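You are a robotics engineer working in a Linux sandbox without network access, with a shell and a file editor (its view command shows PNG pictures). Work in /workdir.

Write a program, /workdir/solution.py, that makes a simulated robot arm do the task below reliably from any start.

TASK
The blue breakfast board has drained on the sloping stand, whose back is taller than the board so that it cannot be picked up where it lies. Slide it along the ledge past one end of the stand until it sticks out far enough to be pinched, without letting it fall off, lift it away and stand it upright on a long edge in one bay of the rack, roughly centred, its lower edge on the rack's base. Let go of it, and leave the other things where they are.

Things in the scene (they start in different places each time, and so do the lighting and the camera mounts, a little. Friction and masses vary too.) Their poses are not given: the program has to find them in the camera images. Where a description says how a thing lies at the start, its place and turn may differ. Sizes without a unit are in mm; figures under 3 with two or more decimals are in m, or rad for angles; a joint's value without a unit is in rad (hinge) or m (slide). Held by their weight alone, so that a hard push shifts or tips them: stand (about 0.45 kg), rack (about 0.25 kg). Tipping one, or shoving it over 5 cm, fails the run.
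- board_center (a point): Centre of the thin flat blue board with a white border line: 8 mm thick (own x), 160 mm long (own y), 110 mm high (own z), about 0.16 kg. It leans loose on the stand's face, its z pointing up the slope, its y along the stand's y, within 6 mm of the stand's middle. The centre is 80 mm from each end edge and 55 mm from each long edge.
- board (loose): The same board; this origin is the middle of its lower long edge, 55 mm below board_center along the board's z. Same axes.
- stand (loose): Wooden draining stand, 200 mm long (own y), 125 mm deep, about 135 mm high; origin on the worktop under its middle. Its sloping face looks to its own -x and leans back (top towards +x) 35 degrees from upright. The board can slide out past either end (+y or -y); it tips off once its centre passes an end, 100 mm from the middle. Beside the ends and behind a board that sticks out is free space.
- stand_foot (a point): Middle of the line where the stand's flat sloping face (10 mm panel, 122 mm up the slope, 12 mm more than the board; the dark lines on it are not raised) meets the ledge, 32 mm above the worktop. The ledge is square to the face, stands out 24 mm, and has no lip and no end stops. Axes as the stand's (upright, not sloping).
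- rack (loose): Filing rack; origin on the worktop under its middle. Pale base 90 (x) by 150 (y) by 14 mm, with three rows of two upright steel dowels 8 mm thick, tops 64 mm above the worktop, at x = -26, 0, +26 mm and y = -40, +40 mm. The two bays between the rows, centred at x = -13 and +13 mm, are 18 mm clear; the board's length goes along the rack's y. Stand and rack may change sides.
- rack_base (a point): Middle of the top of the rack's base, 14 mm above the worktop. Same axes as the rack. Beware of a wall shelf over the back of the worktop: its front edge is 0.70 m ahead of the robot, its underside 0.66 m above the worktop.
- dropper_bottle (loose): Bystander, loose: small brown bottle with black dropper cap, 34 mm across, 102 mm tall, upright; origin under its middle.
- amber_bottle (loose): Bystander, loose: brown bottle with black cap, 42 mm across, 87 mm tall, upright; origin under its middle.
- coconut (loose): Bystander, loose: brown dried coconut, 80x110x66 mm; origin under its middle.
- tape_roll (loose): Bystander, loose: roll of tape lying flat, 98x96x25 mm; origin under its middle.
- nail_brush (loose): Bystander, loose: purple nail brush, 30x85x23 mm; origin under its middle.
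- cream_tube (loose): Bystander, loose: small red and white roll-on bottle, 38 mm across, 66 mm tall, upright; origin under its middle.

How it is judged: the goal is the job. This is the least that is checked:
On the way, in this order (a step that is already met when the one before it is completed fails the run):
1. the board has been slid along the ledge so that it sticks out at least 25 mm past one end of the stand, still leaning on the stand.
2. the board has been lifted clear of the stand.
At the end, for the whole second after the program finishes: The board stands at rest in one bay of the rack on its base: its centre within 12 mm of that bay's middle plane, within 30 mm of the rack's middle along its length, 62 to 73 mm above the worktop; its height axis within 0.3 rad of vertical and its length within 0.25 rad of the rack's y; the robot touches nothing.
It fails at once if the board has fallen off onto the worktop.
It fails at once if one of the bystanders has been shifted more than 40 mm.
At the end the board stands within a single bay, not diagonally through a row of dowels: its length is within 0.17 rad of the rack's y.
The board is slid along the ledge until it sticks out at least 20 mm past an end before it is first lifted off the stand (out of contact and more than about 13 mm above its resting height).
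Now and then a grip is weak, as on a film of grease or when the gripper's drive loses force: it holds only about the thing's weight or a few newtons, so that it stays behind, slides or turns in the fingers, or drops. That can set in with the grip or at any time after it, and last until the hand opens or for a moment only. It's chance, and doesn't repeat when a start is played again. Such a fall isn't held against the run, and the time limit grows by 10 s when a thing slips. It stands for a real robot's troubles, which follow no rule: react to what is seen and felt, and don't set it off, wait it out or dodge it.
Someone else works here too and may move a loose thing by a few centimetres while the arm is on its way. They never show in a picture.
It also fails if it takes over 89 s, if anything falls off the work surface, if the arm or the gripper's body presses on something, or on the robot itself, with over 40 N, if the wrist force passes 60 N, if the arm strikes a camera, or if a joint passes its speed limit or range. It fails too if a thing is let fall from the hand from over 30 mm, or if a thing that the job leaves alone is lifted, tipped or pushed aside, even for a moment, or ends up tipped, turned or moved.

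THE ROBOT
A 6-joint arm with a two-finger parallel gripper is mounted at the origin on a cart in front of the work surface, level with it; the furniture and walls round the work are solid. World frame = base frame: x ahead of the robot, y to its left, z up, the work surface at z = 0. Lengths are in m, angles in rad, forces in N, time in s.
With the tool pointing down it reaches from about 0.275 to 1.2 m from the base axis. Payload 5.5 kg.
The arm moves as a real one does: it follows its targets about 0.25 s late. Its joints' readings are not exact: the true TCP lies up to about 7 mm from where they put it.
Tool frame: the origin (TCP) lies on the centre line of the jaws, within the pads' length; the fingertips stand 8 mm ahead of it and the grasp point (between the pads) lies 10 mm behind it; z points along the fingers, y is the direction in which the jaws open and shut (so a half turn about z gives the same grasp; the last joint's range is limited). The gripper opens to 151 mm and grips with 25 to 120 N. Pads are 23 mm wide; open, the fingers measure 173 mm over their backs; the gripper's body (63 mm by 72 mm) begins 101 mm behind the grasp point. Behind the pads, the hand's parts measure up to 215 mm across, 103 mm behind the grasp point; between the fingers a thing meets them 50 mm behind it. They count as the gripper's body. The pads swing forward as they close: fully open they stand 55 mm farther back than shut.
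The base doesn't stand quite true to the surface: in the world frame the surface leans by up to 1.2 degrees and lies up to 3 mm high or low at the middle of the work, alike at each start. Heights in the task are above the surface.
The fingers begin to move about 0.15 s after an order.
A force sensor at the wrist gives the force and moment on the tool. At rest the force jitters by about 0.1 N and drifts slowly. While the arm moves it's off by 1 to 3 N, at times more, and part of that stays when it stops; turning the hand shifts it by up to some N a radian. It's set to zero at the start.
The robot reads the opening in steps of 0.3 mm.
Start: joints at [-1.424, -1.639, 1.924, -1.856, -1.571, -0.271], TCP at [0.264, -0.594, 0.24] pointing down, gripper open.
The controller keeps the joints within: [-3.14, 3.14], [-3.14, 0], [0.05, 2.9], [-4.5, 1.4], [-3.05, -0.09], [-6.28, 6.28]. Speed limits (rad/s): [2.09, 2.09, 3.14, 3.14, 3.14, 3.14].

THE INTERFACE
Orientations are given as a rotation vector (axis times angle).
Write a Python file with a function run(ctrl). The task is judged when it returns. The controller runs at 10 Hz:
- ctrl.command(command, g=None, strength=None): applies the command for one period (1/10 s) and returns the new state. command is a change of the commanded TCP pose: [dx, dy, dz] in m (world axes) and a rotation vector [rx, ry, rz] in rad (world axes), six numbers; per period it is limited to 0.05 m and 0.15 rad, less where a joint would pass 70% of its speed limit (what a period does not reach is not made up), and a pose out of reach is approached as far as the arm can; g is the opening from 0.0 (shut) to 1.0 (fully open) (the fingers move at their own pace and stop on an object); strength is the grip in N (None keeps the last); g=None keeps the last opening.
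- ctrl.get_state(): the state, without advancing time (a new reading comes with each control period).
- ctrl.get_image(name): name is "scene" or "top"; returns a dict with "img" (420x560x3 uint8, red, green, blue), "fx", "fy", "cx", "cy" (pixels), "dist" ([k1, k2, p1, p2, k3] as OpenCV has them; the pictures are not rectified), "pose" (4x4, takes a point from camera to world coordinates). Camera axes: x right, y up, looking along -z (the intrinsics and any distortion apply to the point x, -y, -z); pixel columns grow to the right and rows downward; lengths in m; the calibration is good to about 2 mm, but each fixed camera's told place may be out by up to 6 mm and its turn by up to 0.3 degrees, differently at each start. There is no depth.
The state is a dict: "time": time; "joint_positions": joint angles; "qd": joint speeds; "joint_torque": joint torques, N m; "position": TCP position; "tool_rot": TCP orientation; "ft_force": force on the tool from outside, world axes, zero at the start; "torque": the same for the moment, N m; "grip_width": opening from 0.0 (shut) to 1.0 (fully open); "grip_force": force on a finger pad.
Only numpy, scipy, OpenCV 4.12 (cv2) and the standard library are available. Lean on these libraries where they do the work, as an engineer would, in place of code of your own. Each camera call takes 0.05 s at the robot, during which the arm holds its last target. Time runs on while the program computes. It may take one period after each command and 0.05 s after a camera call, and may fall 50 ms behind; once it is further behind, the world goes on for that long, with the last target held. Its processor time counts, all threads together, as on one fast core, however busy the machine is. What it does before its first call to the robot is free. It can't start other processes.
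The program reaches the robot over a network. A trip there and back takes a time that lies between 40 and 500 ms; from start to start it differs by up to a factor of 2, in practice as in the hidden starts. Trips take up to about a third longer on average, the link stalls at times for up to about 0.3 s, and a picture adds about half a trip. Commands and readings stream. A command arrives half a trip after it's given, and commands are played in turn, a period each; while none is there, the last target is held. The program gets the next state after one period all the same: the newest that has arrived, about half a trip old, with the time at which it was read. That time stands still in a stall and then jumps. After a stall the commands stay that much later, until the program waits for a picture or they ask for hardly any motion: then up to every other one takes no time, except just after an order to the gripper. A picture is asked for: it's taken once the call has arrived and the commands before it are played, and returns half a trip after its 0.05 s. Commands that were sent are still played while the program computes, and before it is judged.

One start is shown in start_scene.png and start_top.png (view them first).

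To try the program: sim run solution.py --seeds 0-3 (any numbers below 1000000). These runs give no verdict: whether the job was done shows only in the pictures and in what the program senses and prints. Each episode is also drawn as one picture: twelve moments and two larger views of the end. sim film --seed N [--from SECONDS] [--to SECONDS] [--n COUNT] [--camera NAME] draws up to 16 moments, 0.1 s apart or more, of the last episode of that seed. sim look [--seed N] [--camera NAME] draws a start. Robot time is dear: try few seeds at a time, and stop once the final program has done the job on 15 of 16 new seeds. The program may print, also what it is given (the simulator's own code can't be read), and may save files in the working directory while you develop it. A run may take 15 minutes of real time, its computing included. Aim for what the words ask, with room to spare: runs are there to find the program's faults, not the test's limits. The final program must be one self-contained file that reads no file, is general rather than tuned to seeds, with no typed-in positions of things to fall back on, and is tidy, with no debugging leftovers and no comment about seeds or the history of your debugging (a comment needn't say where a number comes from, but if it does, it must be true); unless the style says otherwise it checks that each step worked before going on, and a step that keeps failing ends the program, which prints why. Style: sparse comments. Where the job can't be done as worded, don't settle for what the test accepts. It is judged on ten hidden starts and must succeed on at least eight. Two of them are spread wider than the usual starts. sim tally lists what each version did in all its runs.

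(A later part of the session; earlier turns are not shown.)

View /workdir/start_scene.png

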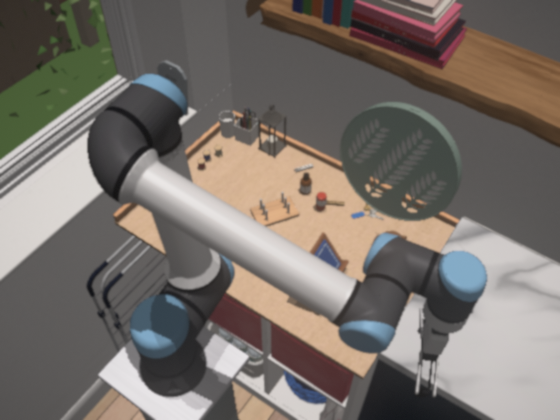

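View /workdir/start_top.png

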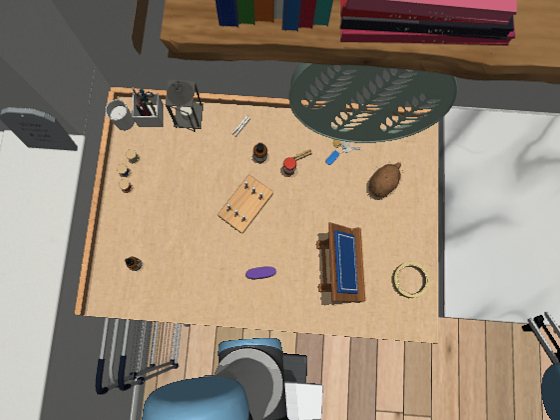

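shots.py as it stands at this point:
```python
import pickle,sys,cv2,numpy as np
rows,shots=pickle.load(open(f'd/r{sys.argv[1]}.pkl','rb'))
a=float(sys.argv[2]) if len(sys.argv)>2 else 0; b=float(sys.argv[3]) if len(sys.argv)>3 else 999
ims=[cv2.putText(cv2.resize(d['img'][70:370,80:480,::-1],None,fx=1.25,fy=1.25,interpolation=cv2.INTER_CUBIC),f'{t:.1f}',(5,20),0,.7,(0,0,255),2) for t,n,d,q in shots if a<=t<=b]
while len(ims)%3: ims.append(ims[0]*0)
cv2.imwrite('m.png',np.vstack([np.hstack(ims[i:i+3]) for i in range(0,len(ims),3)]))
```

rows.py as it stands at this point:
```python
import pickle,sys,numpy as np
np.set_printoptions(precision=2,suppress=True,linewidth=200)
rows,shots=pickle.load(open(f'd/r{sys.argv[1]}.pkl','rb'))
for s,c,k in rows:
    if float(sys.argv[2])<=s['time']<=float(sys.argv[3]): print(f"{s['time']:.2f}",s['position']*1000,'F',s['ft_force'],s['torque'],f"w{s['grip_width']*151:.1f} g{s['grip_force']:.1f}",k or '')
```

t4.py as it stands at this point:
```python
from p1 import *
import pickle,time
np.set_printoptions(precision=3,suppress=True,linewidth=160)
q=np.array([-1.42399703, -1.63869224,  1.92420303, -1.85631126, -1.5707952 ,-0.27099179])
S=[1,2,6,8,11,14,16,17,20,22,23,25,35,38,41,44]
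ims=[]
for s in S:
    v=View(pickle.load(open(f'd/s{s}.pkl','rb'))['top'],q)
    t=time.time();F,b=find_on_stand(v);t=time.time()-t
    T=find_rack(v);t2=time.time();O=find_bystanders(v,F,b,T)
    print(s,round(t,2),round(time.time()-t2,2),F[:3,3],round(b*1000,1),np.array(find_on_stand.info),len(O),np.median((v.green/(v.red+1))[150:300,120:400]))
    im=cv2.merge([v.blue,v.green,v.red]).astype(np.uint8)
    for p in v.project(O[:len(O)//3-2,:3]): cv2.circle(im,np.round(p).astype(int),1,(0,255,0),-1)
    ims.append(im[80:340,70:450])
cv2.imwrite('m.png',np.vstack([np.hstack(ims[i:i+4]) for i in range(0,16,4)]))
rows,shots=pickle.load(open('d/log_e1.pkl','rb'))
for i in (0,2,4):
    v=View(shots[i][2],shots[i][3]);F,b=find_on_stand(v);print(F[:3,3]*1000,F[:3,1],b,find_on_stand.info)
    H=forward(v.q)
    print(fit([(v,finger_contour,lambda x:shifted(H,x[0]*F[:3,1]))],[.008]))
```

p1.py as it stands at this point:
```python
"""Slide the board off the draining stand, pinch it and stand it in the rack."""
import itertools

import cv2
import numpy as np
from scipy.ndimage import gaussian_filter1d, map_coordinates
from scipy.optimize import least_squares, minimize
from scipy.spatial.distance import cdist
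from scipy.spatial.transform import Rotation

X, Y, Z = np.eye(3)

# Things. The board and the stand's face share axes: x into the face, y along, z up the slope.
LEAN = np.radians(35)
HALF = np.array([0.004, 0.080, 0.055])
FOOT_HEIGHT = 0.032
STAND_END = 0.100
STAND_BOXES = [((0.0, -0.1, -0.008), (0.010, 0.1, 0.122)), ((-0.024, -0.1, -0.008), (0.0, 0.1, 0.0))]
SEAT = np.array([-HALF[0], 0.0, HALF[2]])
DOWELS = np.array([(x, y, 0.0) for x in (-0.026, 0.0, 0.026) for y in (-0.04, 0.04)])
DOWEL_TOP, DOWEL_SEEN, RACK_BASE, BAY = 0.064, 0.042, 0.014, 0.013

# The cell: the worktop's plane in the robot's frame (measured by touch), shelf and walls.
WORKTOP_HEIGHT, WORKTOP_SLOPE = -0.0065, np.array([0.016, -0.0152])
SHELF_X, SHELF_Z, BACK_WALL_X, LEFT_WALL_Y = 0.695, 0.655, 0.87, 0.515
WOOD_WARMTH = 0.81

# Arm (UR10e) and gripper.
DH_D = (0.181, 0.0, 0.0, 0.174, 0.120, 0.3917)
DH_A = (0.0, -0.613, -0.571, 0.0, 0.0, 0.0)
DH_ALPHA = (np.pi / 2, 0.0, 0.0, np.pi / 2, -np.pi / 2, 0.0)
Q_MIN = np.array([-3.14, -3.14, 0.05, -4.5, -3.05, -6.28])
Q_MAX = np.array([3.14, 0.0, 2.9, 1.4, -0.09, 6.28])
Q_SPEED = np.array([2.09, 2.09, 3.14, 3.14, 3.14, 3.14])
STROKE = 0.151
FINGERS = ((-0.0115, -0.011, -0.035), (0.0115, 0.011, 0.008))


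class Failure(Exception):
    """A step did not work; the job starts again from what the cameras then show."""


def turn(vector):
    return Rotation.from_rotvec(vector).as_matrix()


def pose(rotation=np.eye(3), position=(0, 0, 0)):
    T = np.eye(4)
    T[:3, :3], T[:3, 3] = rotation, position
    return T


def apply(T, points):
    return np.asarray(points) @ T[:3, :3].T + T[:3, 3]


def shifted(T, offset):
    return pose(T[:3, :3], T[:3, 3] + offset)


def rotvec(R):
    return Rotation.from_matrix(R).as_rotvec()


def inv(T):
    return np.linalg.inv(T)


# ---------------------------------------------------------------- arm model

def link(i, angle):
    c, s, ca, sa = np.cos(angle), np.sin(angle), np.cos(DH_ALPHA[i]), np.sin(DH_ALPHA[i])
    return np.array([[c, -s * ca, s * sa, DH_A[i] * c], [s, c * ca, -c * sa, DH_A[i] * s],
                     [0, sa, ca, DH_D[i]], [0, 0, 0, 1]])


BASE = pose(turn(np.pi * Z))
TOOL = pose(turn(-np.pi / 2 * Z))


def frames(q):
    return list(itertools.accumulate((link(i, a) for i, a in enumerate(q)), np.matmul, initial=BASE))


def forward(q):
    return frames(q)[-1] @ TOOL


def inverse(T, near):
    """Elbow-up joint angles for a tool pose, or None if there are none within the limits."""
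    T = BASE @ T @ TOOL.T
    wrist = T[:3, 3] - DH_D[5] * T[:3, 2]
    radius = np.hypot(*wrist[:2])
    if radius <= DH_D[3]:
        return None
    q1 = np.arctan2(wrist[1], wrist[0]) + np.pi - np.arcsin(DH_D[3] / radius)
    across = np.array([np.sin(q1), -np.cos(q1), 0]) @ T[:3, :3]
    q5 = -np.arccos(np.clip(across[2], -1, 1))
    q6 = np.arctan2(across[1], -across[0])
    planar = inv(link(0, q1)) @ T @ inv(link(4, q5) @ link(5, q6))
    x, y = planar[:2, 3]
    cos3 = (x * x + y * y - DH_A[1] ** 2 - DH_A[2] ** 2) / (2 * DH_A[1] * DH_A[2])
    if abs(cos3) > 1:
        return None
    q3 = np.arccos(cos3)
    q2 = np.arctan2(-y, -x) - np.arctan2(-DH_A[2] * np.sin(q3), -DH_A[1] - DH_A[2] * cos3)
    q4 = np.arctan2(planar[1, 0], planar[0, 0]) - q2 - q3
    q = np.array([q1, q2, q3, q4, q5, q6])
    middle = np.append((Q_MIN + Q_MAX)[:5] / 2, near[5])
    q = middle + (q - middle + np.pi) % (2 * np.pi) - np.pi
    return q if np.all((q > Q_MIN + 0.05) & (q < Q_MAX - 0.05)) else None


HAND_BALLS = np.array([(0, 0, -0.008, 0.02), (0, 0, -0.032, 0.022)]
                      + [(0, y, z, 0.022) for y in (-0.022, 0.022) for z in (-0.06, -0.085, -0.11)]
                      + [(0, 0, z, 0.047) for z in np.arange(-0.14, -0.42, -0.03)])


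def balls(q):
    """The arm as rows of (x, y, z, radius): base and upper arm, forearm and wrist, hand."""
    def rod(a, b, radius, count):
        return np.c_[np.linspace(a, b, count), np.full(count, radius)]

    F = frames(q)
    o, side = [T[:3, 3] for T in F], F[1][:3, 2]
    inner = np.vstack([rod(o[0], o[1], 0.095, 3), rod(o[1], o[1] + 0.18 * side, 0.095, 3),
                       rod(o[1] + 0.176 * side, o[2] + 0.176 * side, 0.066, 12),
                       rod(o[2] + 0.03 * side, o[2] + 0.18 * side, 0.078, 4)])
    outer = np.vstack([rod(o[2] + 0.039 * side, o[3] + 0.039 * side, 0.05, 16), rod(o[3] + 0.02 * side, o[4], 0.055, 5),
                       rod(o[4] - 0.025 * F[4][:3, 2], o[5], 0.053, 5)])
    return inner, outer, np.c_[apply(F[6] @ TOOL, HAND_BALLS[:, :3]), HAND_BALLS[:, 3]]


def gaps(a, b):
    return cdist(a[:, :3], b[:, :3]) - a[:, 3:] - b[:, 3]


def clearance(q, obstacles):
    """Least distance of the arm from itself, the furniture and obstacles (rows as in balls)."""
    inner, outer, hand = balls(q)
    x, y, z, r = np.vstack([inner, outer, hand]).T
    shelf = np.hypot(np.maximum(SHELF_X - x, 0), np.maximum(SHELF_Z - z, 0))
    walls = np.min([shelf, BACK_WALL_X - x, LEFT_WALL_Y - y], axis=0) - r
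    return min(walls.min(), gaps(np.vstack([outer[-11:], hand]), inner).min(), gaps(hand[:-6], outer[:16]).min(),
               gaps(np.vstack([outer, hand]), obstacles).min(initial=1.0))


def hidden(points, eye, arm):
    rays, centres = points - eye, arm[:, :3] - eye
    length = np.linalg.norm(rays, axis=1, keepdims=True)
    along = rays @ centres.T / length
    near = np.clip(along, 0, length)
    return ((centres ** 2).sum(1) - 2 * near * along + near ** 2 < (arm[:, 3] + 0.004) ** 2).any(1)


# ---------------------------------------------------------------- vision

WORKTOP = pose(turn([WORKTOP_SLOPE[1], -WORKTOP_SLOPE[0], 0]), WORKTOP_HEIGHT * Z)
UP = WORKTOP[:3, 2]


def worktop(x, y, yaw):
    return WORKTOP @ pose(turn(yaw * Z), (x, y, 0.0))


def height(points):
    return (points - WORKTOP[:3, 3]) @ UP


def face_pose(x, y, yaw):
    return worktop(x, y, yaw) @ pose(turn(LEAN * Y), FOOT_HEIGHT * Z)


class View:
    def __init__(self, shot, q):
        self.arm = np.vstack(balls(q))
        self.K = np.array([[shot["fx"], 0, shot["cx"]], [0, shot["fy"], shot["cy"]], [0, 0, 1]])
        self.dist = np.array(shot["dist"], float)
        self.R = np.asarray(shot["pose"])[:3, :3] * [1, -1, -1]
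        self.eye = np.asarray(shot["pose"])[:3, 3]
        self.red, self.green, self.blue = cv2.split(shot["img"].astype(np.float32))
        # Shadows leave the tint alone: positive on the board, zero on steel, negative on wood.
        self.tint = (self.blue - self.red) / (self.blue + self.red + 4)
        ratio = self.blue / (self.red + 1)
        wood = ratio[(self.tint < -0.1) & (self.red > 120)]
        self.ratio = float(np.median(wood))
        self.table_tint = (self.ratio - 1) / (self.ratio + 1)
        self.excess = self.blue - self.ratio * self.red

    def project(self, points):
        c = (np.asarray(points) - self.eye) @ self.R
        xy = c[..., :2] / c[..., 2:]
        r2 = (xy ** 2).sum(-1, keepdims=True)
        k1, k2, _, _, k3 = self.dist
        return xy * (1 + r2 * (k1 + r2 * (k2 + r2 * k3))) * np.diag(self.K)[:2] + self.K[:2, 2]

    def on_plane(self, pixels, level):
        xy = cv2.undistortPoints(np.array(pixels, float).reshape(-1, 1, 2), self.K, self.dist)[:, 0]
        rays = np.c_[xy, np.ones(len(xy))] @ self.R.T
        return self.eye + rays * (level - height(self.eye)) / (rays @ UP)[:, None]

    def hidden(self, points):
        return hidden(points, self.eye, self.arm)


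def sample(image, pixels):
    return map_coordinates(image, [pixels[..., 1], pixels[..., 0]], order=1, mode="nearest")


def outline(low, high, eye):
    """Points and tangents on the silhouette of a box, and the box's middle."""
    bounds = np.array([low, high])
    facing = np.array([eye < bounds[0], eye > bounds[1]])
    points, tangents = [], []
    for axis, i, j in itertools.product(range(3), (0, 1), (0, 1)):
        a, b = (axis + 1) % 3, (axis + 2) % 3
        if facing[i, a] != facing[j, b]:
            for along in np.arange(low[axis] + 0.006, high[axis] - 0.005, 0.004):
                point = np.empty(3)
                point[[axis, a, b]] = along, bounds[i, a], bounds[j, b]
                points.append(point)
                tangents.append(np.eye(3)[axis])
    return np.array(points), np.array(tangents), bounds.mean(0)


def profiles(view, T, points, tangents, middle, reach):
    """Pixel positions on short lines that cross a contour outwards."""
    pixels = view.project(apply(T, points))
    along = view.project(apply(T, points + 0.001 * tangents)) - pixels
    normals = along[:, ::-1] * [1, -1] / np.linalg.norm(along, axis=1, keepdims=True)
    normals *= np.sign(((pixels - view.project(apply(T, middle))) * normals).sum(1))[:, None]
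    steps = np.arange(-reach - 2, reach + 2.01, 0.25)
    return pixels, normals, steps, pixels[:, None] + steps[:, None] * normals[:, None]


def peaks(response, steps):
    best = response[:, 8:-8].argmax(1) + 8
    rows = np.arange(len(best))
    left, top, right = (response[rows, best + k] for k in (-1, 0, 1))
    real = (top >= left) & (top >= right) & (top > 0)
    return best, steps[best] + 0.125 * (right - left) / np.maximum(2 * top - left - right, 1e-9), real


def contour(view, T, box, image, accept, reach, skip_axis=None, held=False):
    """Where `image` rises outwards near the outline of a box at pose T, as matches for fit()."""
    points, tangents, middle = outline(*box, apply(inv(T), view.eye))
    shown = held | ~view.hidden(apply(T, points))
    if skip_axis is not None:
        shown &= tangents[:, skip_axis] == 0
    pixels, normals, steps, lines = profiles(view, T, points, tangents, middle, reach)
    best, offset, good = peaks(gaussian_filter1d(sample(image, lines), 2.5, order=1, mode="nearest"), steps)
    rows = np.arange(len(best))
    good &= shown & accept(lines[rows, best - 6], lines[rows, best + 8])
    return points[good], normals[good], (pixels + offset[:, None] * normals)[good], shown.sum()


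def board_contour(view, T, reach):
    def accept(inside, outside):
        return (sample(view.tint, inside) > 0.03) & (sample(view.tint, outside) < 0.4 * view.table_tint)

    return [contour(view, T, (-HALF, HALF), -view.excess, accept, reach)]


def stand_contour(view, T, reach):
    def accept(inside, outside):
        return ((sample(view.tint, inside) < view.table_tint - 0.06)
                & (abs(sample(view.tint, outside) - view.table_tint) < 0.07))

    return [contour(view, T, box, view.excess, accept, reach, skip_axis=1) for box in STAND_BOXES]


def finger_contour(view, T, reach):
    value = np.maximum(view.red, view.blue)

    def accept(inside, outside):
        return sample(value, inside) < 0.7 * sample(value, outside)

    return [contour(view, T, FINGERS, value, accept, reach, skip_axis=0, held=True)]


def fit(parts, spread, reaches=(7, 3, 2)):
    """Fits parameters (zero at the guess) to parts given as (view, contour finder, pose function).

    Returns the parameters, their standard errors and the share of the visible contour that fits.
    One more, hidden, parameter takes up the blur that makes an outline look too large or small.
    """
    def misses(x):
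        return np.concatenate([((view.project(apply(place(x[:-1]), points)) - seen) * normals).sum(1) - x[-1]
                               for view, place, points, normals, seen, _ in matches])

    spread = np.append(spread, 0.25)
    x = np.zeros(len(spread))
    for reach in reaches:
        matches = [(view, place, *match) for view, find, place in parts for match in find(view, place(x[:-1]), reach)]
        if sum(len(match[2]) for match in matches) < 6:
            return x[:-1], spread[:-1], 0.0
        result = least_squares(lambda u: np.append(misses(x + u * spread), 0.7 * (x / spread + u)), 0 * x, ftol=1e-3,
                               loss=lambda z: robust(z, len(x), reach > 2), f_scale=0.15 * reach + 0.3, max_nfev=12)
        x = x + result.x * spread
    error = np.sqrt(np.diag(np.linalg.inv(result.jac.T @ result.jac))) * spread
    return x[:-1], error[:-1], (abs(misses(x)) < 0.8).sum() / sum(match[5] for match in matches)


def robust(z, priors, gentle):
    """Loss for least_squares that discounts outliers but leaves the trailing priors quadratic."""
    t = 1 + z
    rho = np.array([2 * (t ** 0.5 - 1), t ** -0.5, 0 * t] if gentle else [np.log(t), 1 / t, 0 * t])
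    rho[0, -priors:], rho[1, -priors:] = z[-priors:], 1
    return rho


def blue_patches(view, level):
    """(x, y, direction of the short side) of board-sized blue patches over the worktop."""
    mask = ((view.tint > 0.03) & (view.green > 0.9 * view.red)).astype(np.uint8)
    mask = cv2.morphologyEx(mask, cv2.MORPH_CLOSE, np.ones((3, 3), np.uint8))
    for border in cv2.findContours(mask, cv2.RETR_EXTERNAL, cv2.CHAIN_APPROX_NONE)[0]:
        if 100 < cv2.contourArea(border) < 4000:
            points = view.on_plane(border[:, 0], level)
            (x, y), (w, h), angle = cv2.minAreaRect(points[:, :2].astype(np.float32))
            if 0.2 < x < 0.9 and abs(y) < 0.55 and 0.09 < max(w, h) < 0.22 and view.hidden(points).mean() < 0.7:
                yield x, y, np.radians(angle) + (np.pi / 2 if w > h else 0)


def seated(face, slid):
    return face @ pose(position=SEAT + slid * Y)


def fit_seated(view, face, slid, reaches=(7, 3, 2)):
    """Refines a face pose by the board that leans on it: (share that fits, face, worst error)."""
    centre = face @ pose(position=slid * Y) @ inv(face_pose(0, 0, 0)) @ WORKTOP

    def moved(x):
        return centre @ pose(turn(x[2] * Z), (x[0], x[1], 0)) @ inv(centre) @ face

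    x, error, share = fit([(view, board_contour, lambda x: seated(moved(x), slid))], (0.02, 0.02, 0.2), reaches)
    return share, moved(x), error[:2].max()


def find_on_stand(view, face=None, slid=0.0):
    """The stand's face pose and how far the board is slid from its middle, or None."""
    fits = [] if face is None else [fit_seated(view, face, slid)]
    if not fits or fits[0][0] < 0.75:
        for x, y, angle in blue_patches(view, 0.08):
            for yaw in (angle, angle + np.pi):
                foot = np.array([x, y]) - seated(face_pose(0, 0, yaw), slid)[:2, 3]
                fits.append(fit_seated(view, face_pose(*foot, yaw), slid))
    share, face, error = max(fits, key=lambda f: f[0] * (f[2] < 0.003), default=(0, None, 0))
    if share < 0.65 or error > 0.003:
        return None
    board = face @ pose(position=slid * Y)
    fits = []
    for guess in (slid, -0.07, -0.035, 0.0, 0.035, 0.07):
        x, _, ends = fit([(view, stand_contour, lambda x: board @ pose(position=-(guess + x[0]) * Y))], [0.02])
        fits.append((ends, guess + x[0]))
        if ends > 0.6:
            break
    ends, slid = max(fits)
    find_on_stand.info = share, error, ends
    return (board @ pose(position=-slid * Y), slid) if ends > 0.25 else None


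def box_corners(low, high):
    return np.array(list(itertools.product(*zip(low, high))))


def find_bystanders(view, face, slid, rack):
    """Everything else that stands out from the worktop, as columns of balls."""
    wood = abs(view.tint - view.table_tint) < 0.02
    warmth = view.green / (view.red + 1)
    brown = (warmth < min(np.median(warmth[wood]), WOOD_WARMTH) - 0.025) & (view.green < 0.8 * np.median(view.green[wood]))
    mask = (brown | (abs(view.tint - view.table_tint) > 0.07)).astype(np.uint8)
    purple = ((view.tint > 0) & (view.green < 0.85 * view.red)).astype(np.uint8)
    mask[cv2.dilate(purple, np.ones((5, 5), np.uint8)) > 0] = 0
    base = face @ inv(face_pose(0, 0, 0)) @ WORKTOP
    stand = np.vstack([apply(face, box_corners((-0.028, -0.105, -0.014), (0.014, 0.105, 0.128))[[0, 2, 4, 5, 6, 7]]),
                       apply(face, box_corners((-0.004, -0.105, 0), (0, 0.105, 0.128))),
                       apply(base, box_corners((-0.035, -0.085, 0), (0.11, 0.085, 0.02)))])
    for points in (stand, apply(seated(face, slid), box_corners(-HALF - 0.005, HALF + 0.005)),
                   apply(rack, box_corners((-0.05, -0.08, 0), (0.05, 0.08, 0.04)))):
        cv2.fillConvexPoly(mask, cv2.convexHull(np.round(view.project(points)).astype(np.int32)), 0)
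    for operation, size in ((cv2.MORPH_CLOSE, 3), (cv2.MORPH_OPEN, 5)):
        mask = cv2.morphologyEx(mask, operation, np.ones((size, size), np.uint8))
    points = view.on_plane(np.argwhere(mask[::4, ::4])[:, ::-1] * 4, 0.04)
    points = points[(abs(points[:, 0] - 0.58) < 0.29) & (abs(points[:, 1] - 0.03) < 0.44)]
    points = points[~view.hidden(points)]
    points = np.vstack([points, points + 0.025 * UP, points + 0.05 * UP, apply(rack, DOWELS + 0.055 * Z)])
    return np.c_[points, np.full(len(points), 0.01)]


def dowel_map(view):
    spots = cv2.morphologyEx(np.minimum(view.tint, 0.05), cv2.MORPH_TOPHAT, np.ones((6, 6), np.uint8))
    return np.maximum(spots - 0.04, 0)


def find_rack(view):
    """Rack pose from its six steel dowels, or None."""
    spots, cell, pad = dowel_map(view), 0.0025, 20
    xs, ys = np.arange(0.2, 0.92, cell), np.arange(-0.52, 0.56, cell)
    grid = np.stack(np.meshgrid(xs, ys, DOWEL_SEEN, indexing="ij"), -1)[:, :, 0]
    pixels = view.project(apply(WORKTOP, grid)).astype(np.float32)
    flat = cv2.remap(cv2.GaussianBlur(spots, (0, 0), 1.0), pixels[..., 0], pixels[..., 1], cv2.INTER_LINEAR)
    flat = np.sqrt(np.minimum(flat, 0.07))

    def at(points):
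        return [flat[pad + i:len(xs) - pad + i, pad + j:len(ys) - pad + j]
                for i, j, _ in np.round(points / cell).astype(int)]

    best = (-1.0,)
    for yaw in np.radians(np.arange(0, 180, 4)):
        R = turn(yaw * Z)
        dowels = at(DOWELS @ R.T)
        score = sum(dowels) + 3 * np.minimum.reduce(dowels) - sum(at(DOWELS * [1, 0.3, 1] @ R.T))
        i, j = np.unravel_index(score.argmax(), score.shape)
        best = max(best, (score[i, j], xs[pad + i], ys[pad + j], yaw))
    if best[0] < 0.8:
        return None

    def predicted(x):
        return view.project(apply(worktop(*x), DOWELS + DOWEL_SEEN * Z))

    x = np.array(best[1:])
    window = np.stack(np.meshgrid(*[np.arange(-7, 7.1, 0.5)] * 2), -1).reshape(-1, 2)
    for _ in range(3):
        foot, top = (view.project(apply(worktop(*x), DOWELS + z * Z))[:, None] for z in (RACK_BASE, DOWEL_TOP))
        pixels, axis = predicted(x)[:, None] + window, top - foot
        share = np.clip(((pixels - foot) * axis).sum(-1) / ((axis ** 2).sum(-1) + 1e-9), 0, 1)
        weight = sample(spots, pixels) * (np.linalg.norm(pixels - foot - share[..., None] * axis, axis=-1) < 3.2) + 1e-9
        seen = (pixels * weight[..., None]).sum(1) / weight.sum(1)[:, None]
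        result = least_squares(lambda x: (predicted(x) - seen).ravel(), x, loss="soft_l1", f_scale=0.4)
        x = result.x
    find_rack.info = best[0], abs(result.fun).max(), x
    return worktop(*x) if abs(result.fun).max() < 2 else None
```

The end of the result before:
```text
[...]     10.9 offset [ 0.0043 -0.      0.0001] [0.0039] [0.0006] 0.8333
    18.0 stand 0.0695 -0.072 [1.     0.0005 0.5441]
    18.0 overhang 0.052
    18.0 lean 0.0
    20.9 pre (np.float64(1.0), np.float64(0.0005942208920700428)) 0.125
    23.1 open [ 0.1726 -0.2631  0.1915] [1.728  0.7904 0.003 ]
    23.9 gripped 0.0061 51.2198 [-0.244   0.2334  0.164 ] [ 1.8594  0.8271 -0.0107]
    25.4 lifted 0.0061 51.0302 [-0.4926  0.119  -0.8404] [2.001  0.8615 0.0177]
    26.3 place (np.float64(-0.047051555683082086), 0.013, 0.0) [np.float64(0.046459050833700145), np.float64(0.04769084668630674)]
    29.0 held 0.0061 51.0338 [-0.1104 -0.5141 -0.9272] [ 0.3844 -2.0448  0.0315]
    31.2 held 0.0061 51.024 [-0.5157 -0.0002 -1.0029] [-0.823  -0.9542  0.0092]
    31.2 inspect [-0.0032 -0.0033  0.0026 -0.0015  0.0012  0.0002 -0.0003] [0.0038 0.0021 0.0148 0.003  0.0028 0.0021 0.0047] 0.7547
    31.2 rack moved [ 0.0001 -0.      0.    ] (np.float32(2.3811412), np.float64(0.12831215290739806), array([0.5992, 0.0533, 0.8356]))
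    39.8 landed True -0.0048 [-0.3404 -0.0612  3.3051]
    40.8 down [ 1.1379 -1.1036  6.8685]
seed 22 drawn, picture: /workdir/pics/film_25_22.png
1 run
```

```bash
cd /workdir; python3 shots.py 2 30; cp m.png a.png;  python3 shots.py 11 10; cp m.png b.png; python3 shots.py 22 28; python3 -c "
import cv2,numpy as np
cv2.imwrite('m.png',np.vstack([cv2.imread(f)[:375] for f in ('a.png','b.png','m.png')]))"
```

View /workdir/m.png

View /workdir/pics/film_22_2.png

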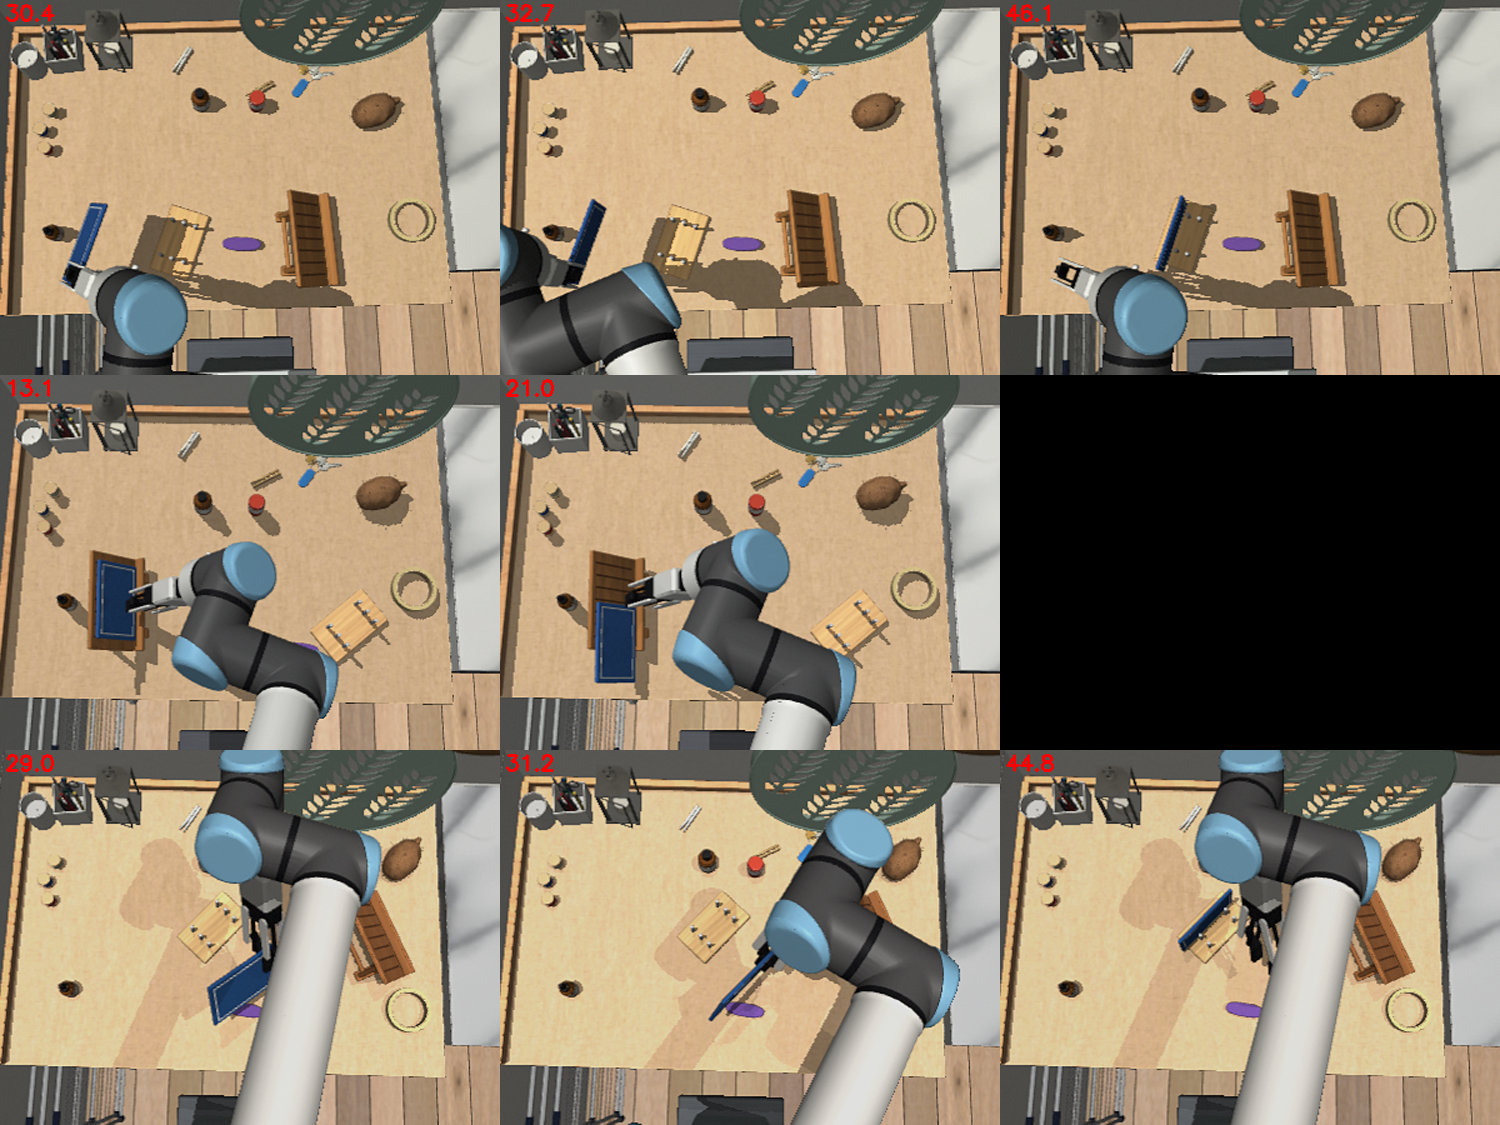

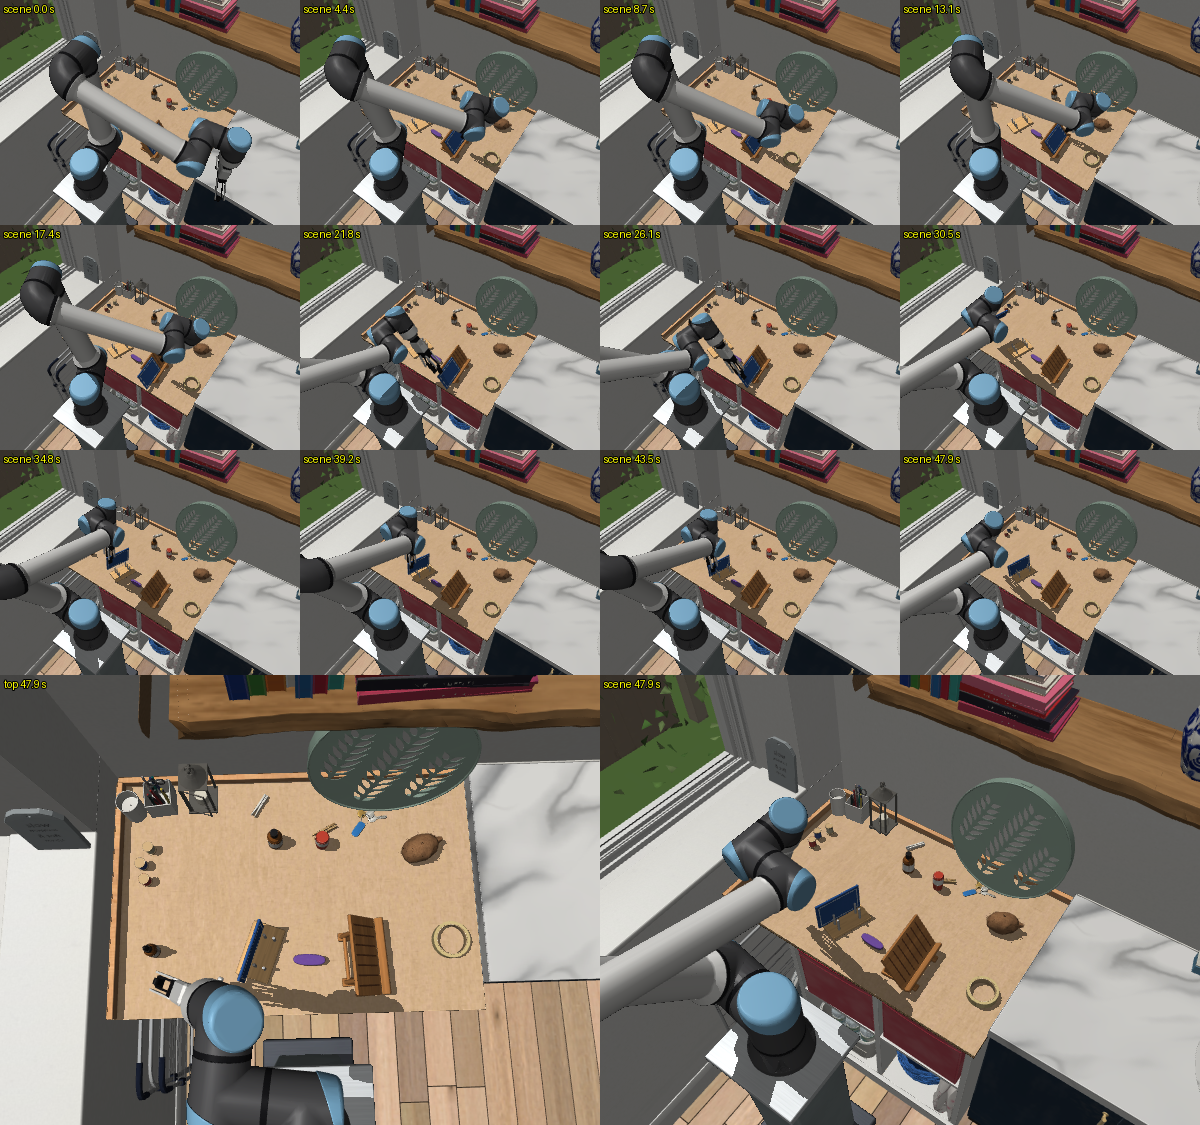

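```bash
cd /workdir; python3 rows.py 2 33.6 35; cat > t6.py <<'E'
from p1 import *
import pickle
np.set_printoptions(precision=4,suppress=True,linewidth=160)
rows,shots=pickle.load(open('d/r11.pkl','rb'))
V=[View(s[2],s[3]) for s in shots]
F,b=find_on_stand(V[3]); print(find_on_stand(V[4],F,b), find_on_stand.info, fit_seated(V[4],F,.073)[::2],list(blue_patches(V[4],.08)), fit_seated(V[4],F,b)[::2])
ims=[]
for s in (1,2,6,11,22):
    rows,shots=pickle.load(open(f'd/r{s}.pkl','rb'))
    t,n,d,q=shots[3];v=View(d,q);H=forward(q);F,b=find_on_stand(v)
    im=cv2.resize(d['img'][...,::-1],None,fx=8,fy=8,interpolation=cv2.INTER_CUBIC); im=(255*(im/255)**.6).astype(np.uint8)
    for p in v.project(apply(H,box_corners(*FINGERS))): cv2.circle(im,np.round(p*8+3.5).astype(int),2,(0,0,255),-1)
    for p in finger_contour(v,H,4)[0][2]: cv2.circle(im,np.round(p*8+3.5).astype(int),2,(0,255,0),-1)
    c=(v.project(H[:3,3])*8).astype(int); ims.append(im[c[1]-170:c[1]+130,c[0]-100:c[0]+200])
cv2.imwrite('m.png',np.hstack(ims))
E
python3 t6.py
```

View /workdir/m.png

```text
33.61 [366.05 283.69 210.3 ] F [ 0.25  0.11 -1.32] [0.12 0.06 0.01] w6.1 g51.0 
33.71 [368.33 270.9  206.92] F [-0.21 -0.64 -1.03] [ 0.09  0.03 -0.  ] w6.1 g51.0 
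33.81 [370.64 257.77 203.4 ] F [-0.3  -0.3  -1.62] [ 0.03 -0.02 -0.01] w6.1 g51.0 
33.91 [372.85 245.13 200.05] F [-1.16 -0.72 -2.15] [ 0.06 -0.02 -0.  ] w6.1 g51.0 
34.00 [374.89 233.35 196.89] F [-0.61 -0.42 -1.41] [ 0.05 -0.04 -0.  ] w6.1 g51.0 
34.11 [377.39 219.07 193.09] F [ 0.69  1.15 -0.26] [ 0.04 -0.07  0.01] w6.1 g51.0 
34.20 [379.54 206.79 189.83] F [ 0.33 -0.09 -1.18] [ 0.01 -0.11 -0.  ] w6.1 g51.0 
34.31 [382.02 192.79 185.48] F [ 1.24 -0.35 -0.57] [-0.06 -0.16  0.01] w6.1 g51.0 
34.40 [383.78 182.57 180.44] F [-0.21 -0.3  -0.48] [-0.11 -0.19  0.01] w6.1 g51.0 
34.47 [384.78 176.68 175.79] F [ 0.32 -0.97 -1.95] [-0.13 -0.2   0.01] w6.1 g50.9 
34.58 [385.76 169.91 167.04] F [-0.67  0.07 -1.9 ] [-0.11 -0.21 -0.  ] w6.1 g50.9 
34.71 [386.13 166.45 159.73] F [-0.11 -0.72 -2.71] [-0.06 -0.2   0.01] w6.1 g50.9 
34.80 [386.26 165.24 156.77] F [ 0.49 -0.75 -1.71] [-0.03 -0.2   0.01] w6.1 g50.9 
34.91 [386.36 164.59 155.01] F [-0.24 -0.41 -2.  ] [-0.03 -0.2   0.01] w6.1 g51.0 
34.99 [386.43 164.33 154.33] F [-0.41 -0.   -1.51] [-0.02 -0.2   0.  ] w6.1 g51.0 
None (np.float64(0.990909090909091), np.float64(0.00044514295215700335), np.float64(1.0)) (np.float64(1.0), np.float64(0.0004744147264452691)) [(0.40934687852859497, 0.2369227111339569, np.float64(1.5711846934440534))] (np.float64(0.3148148148148148), np.float64(0.028571102311535687))
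Traceback (most recent call last):
  File "/workdir/t6.py", line 10, in <module>
    t,n,d,q=shots[3];v=View(d,q);H=forward(q);F,b=find_on_stand(v)
                                              ^^^
TypeError: cannot unpack non-iterable NoneType object
```

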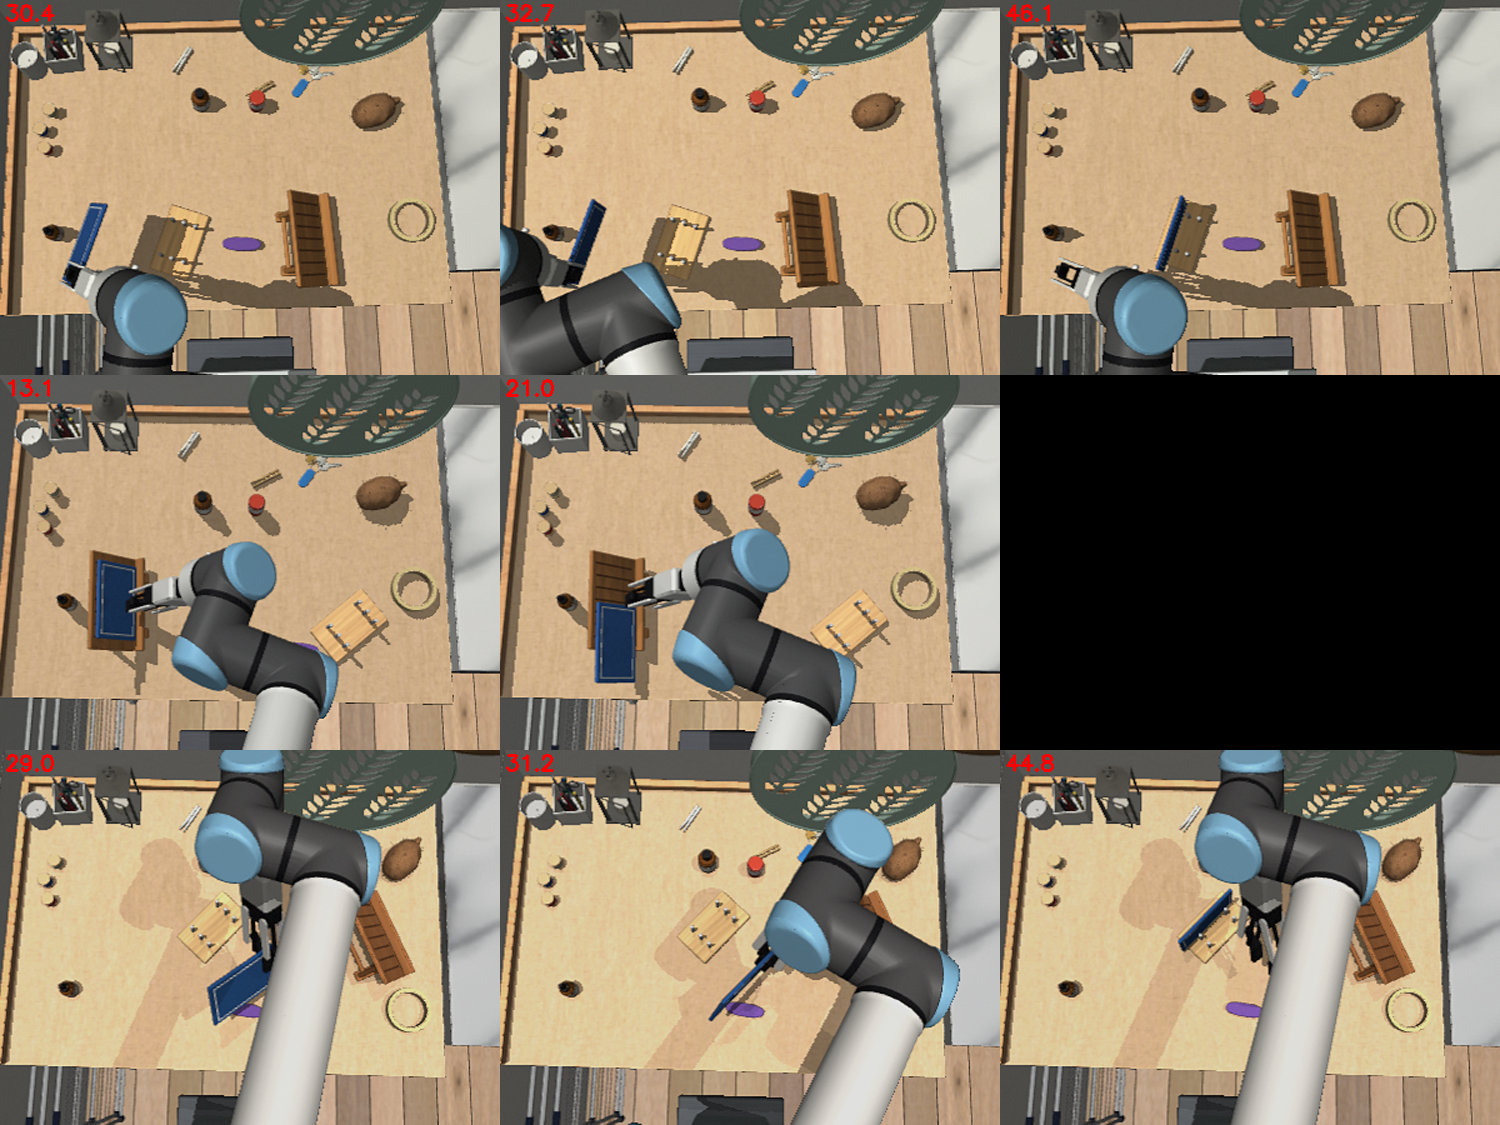

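```bash
cd /workdir; python3 - <<'E'
s=open('p1.py').read()
a=s.index('def blue_patches'); b=s.index('def box_corners')
s=s[:a]+'''def blue_patches(view, level):
    """Middles of the board-sized blue patches over the worktop, were they at that height."""
    mask = view.blueness.astype(np.uint8)
    for border in cv2.findContours(mask, cv2.RETR_EXTERNAL, cv2.CHAIN_APPROX_NONE)[0]:
        if 60 < cv2.contourArea(border) < 4000:
            points = view.on_plane(border[:, 0], level)
            (x, y), size, _ = cv2.minAreaRect(points[:, :2].astype(np.float32))
            if 0.2 < x < 0.9 and abs(y) < 0.55 and 0.07 < max(size) < 0.24 and view.hidden(points).mean() < 0.7:
                yield np.array([x, y])


def likeliest(view, poses):
    """Index of the board pose that has most blue just inside its rim and least just outside."""
    rim = np.array([(0, y, z) for y in np.linspace(-1, 1, 7) for z in np.linspace(-1, 1, 5) if 1 in (abs(y), abs(z))])
    points = np.vstack([rim * (HALF - 0.006), 0.5 * rim * HALF, rim * (HALF + 0.012)])
    poses = np.asarray(poses)
    pixels = view.project(points @ poses[:, :3, :3].transpose(0, 2, 1) + poses[:, None, :3, 3])
    return (sample(cv2.blur(view.blueness, (3, 3)), pixels) @ np.repeat([1, 0.5, -1], len(rim))).argmax()


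def search(view, resting, middle):
    """Coarse board pose near a patch, over all headings of a board that rests in a given way."""
    headings = np.array([worktop(0, 0, yaw) @ resting for yaw in np.radians(np.arange(0, 360, 8))])
    headings[:, :2, 3] = middle
    headings[:, 2, 3] = worktop(*middle, 0)[2, 3] + resting[2, 3]
    steps = np.array([pose(np.zeros((3, 3)), (x, y, 0)) - pose(np.zeros((3, 3)))
                      for x, y in itertools.product(np.linspace(-0.02, 0.02, 5), repeat=2)])
    poses = (headings[:, None] + steps).reshape(-1, 4, 4)
    return poses[likeliest(view, poses)]


def nudged(T, x):
    """T moved over the worktop by x[:2] and turned on it by x[2]."""
    return pose(turn(x[2] * UP) @ T[:3, :3], T[:3, 3] + WORKTOP[:3, :2] @ x[:2])


def fit_resting(view, board):
    """Refines a board's place and heading: (share that fits, pose)."""
    x, error, share = fit([(view, board_contour, lambda x: nudged(board, x))], (0.02, 0.02, 0.2))
    return share * (error[:2].max() < 0.003), nudged(board, x)


def find_resting(view, resting, guess=None):
    fits = [] if guess is None else [fit_resting(view, guess)]
    if not fits or fits[0][0] < 0.8:
        fits += [fit_resting(view, search(view, resting, middle)) for middle in blue_patches(view, resting[2, 3])]
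    share, board = max(fits, key=lambda f: f[0], default=(0, None))
    find_resting.info = share
    return board if share > 0.7 else None


def seated(face, slid):
    return face @ pose(position=SEAT + slid * Y)


def find_on_stand(view, face=None, slid=0.0):
    """The stand's face pose and how far the board is slid from its middle, or None."""
    board = find_resting(view, seated(FACE, 0), None if face is None else seated(face, slid))
    if board is None:
        return None
    fits = []
    for guess in (slid, 0.0, -0.035, 0.035, -0.07, 0.07):
        x, _, share = fit([(view, stand_contour, lambda x: board @ inv(seated(np.eye(4), guess + x[0])))], [0.02])
        fits.append((share, guess + x[0]))
        if share > 0.5:
            break
    share, slid = max(fits)
    find_on_stand.info = find_resting.info, share
    return (board @ inv(seated(np.eye(4), slid)), slid) if share > 0.25 else None


'''+s[b:]
s=s.replace('''def face_pose(x, y, yaw):
    return worktop(x, y, yaw) @ pose(turn(LEAN * Y), FOOT_HEIGHT * Z)


''','')
s=s.replace("UP = WORKTOP[:3, 2]\n","UP = WORKTOP[:3, 2]\nFACE = pose(turn(LEAN * Y), FOOT_HEIGHT * Z)\n")
s=s.replace("base = face @ inv(face_pose(0, 0, 0)) @ WORKTOP","base = face @ inv(FACE)")
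s=s.replace('''        self.excess = self.blue - self.ratio * self.red
''','''        self.excess = self.blue - self.ratio * self.red
        blue = (self.tint > 0.03) & (self.green > 0.9 * self.red)
        self.blueness = cv2.morphologyEx(blue.astype(np.float32), cv2.MORPH_CLOSE, np.ones((3, 3), np.uint8))
''')
s=s.replace('''# ---------------------------------------------------------------- vision
''','''def behind_board(points, eye, board):
    start, size = apply(inv(board), eye), HALF + 0.004
    rays = apply(inv(board), points) - start + 1e-12
    cuts = np.array([(-size - start) / rays, (size - start) / rays])
    return cuts.min(0).max(1) < np.minimum(cuts.max(0).min(1), 1)


# ---------------------------------------------------------------- vision
''')
s+='''

def dowels_in_sight(eye, arm, rack, board):
    ends = [apply(rack, DOWELS + z * Z) for z in (0.045, DOWEL_TOP)]
    return ~np.any([hidden(points, eye, arm) | behind_board(points, eye, board) for points in ends], axis=0)


def rack_unmoved(view, rack, board):
    """Whether at least two dowels are in sight and all of those are where they were."""
    spots = cv2.dilate(dowel_map(view), np.ones((2, 2), np.uint8))
    seen = sample(spots, view.project(apply(rack, DOWELS + 0.055 * Z)) + 0.5)
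    seen = seen[dowels_in_sight(view.eye, view.arm, rack, board)]
    rack_unmoved.info = seen
    return len(seen) >= 2 and seen.min() > 0.04
'''
open('p1.py','w').write(s)
E
python3 t4.py | cut -c1-80 | head -16; sed -i '/^F,b=find_on_stand(V\[3\])/s/;.*/; print(find_on_stand(V[4],F,b)[1],find_on_stand.info)/' t6.py; python3 t6.py
```

View /workdir/m.png

```text
1 0.2 0.02 [ 0.487 -0.14   0.035] -3.9 [1. 1.] 879 0.82539684
2 0.17 0.02 [ 0.429 -0.183  0.035] -0.7 [1. 1.] 705 0.83732057
6 0.15 0.01 [ 0.662 -0.113  0.038] 0.5 [1.    0.971] 690 0.90229887
8 0.12 0.01 [0.625 0.068 0.034] -2.8 [1.    0.853] 753 0.8960396
11 0.12 0.01 [0.471 0.221 0.03 ] -1.8 [1. 1.] 879 0.8402062
14 0.11 0.01 [0.472 0.109 0.031] 2.2 [1. 1.] 852 0.8309179
16 0.21 0.01 [0.614 0.078 0.034] -3.0 [1. 1.] 798 0.8786408
17 0.11 0.01 [0.445 0.097 0.031] -1.0 [0.992 1.   ] 882 0.8054054
20 0.18 0.01 [0.444 0.114 0.031] 5.7 [0.984 1.   ] 813 0.84444445
22 0.29 0.01 [ 0.586 -0.333  0.04 ] -3.4 [1. 1.] 756 0.8851675
23 0.13 0.01 [0.631 0.125 0.034] -1.1 [1. 1.] 756 0.8194444
25 0.12 0.01 [0.509 0.062 0.033] 3.2 [1. 1.] 822 0.8368421
35 0.12 0.01 [0.485 0.158 0.031] 4.1 [0.96 1.  ] 720 0.84183675
38 0.11 0.01 [0.451 0.04  0.032] -5.2 [1. 1.] 705 0.86170214
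41 0.13 0.01 [ 0.634 -0.153  0.038] 4.7 [1. 1.] 741 0.8351064
44 0.2 0.01 [0.435 0.226 0.029] 5.5 [1. 1.] 750 0.82539684
0.08470199537526092 (np.float64(1.0), np.float64(0.6176470588235294))
Traceback (most recent call last):
  File "/workdir/t4.py", line 18, in <module>
    v=View(shots[i][2],shots[i][3]);F,b=find_on_stand(v);print(F[:3,3]*1000,F[:3,1],b,find_on_stand.info)
                                    ^^^
TypeError: cannot unpack non-iterable NoneType object
Traceback (most recent call last):
  File "/workdir/t6.py", line 10, in <module>
    t,n,d,q=shots[3];v=View(d,q);H=forward(q);F,b=find_on_stand(v)
                                              ^^^
TypeError: cannot unpack non-iterable NoneType object
```

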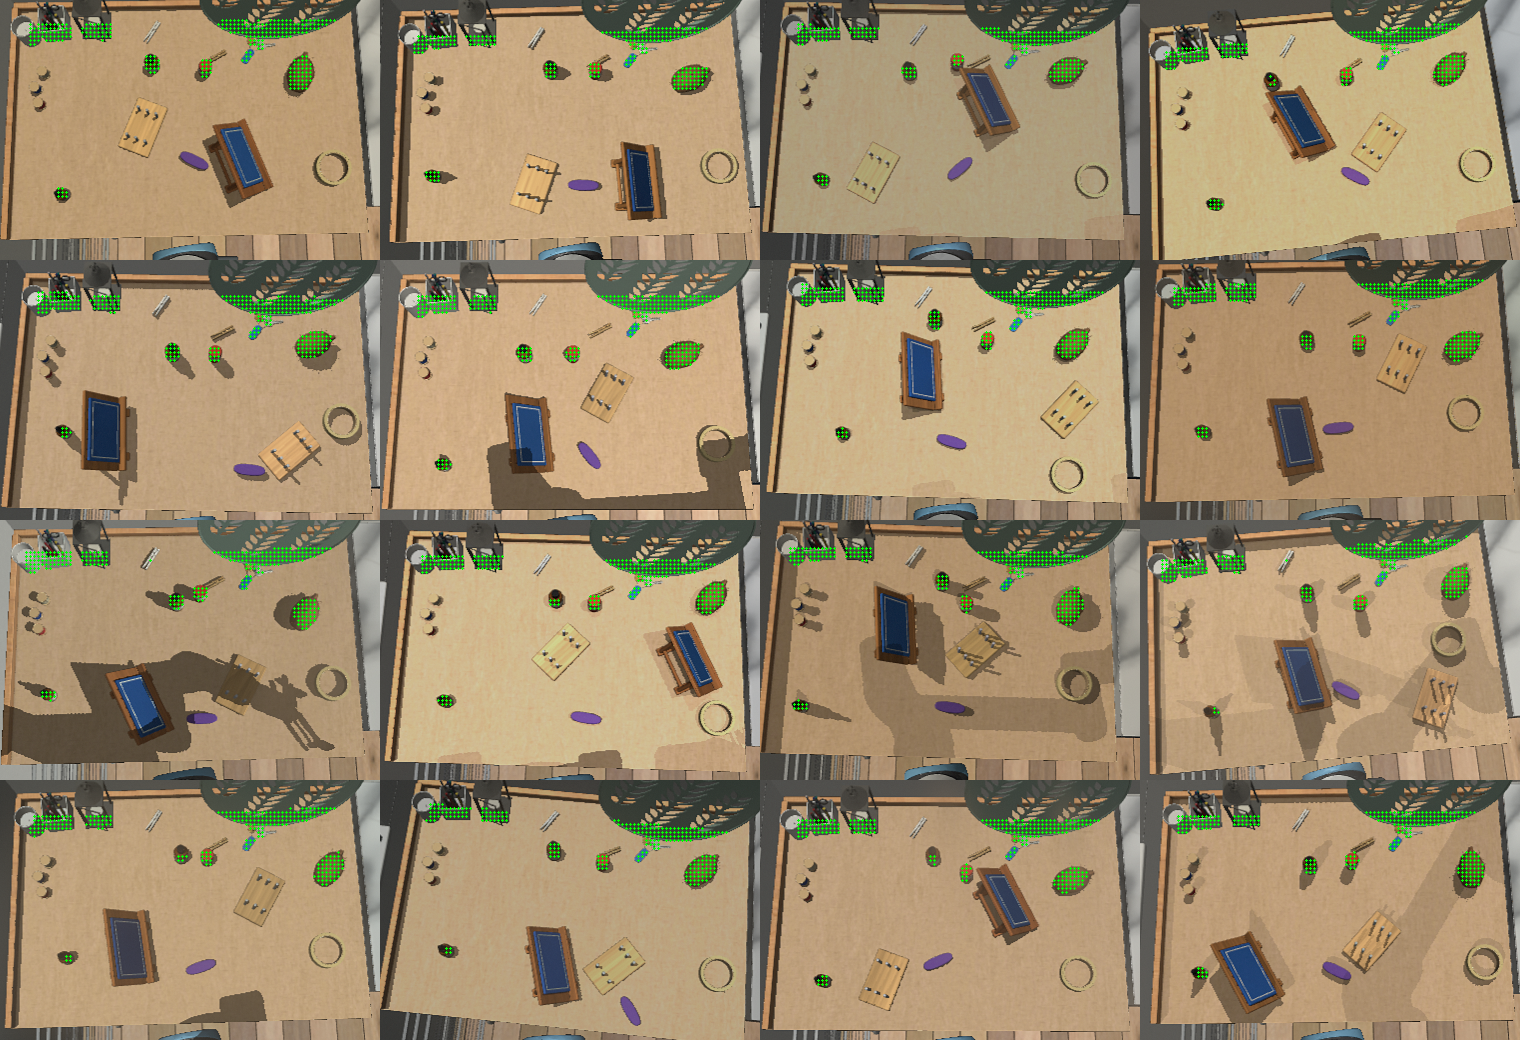

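```bash
cd /workdir; python3 - <<'E'
s=open('p1.py').read()
s=s.replace('''        blue = (self.tint > 0.03) & (self.green > 0.9 * self.red)
        self.blueness = cv2.morphologyEx(blue.astype(np.float32), cv2.MORPH_CLOSE, np.ones((3, 3), np.uint8))
''','''        blue = ((self.tint > 0.03) & (self.green > 0.9 * self.red)).astype(np.float32)
        radii = self.K[0, 0] * self.arm[:, 3] / ((self.arm[:, :3] - self.eye) @ self.R[:, 2])
        for centre, radius in zip(self.project(self.arm[:, :3]), radii):
            cv2.circle(blue, np.round(centre).astype(int), int(radius), 0, -1)
        self.blueness = cv2.morphologyEx(blue, cv2.MORPH_CLOSE, np.ones((3, 3), np.uint8))
''')
s=s.replace(" and view.hidden(points).mean() < 0.7:",":")
open('p1.py','w').write(s)
E
python3 t6.py
```

View /workdir/m.png

```text
0.08474258545040271 (np.float64(1.0), np.float64(0.6176470588235294))
```

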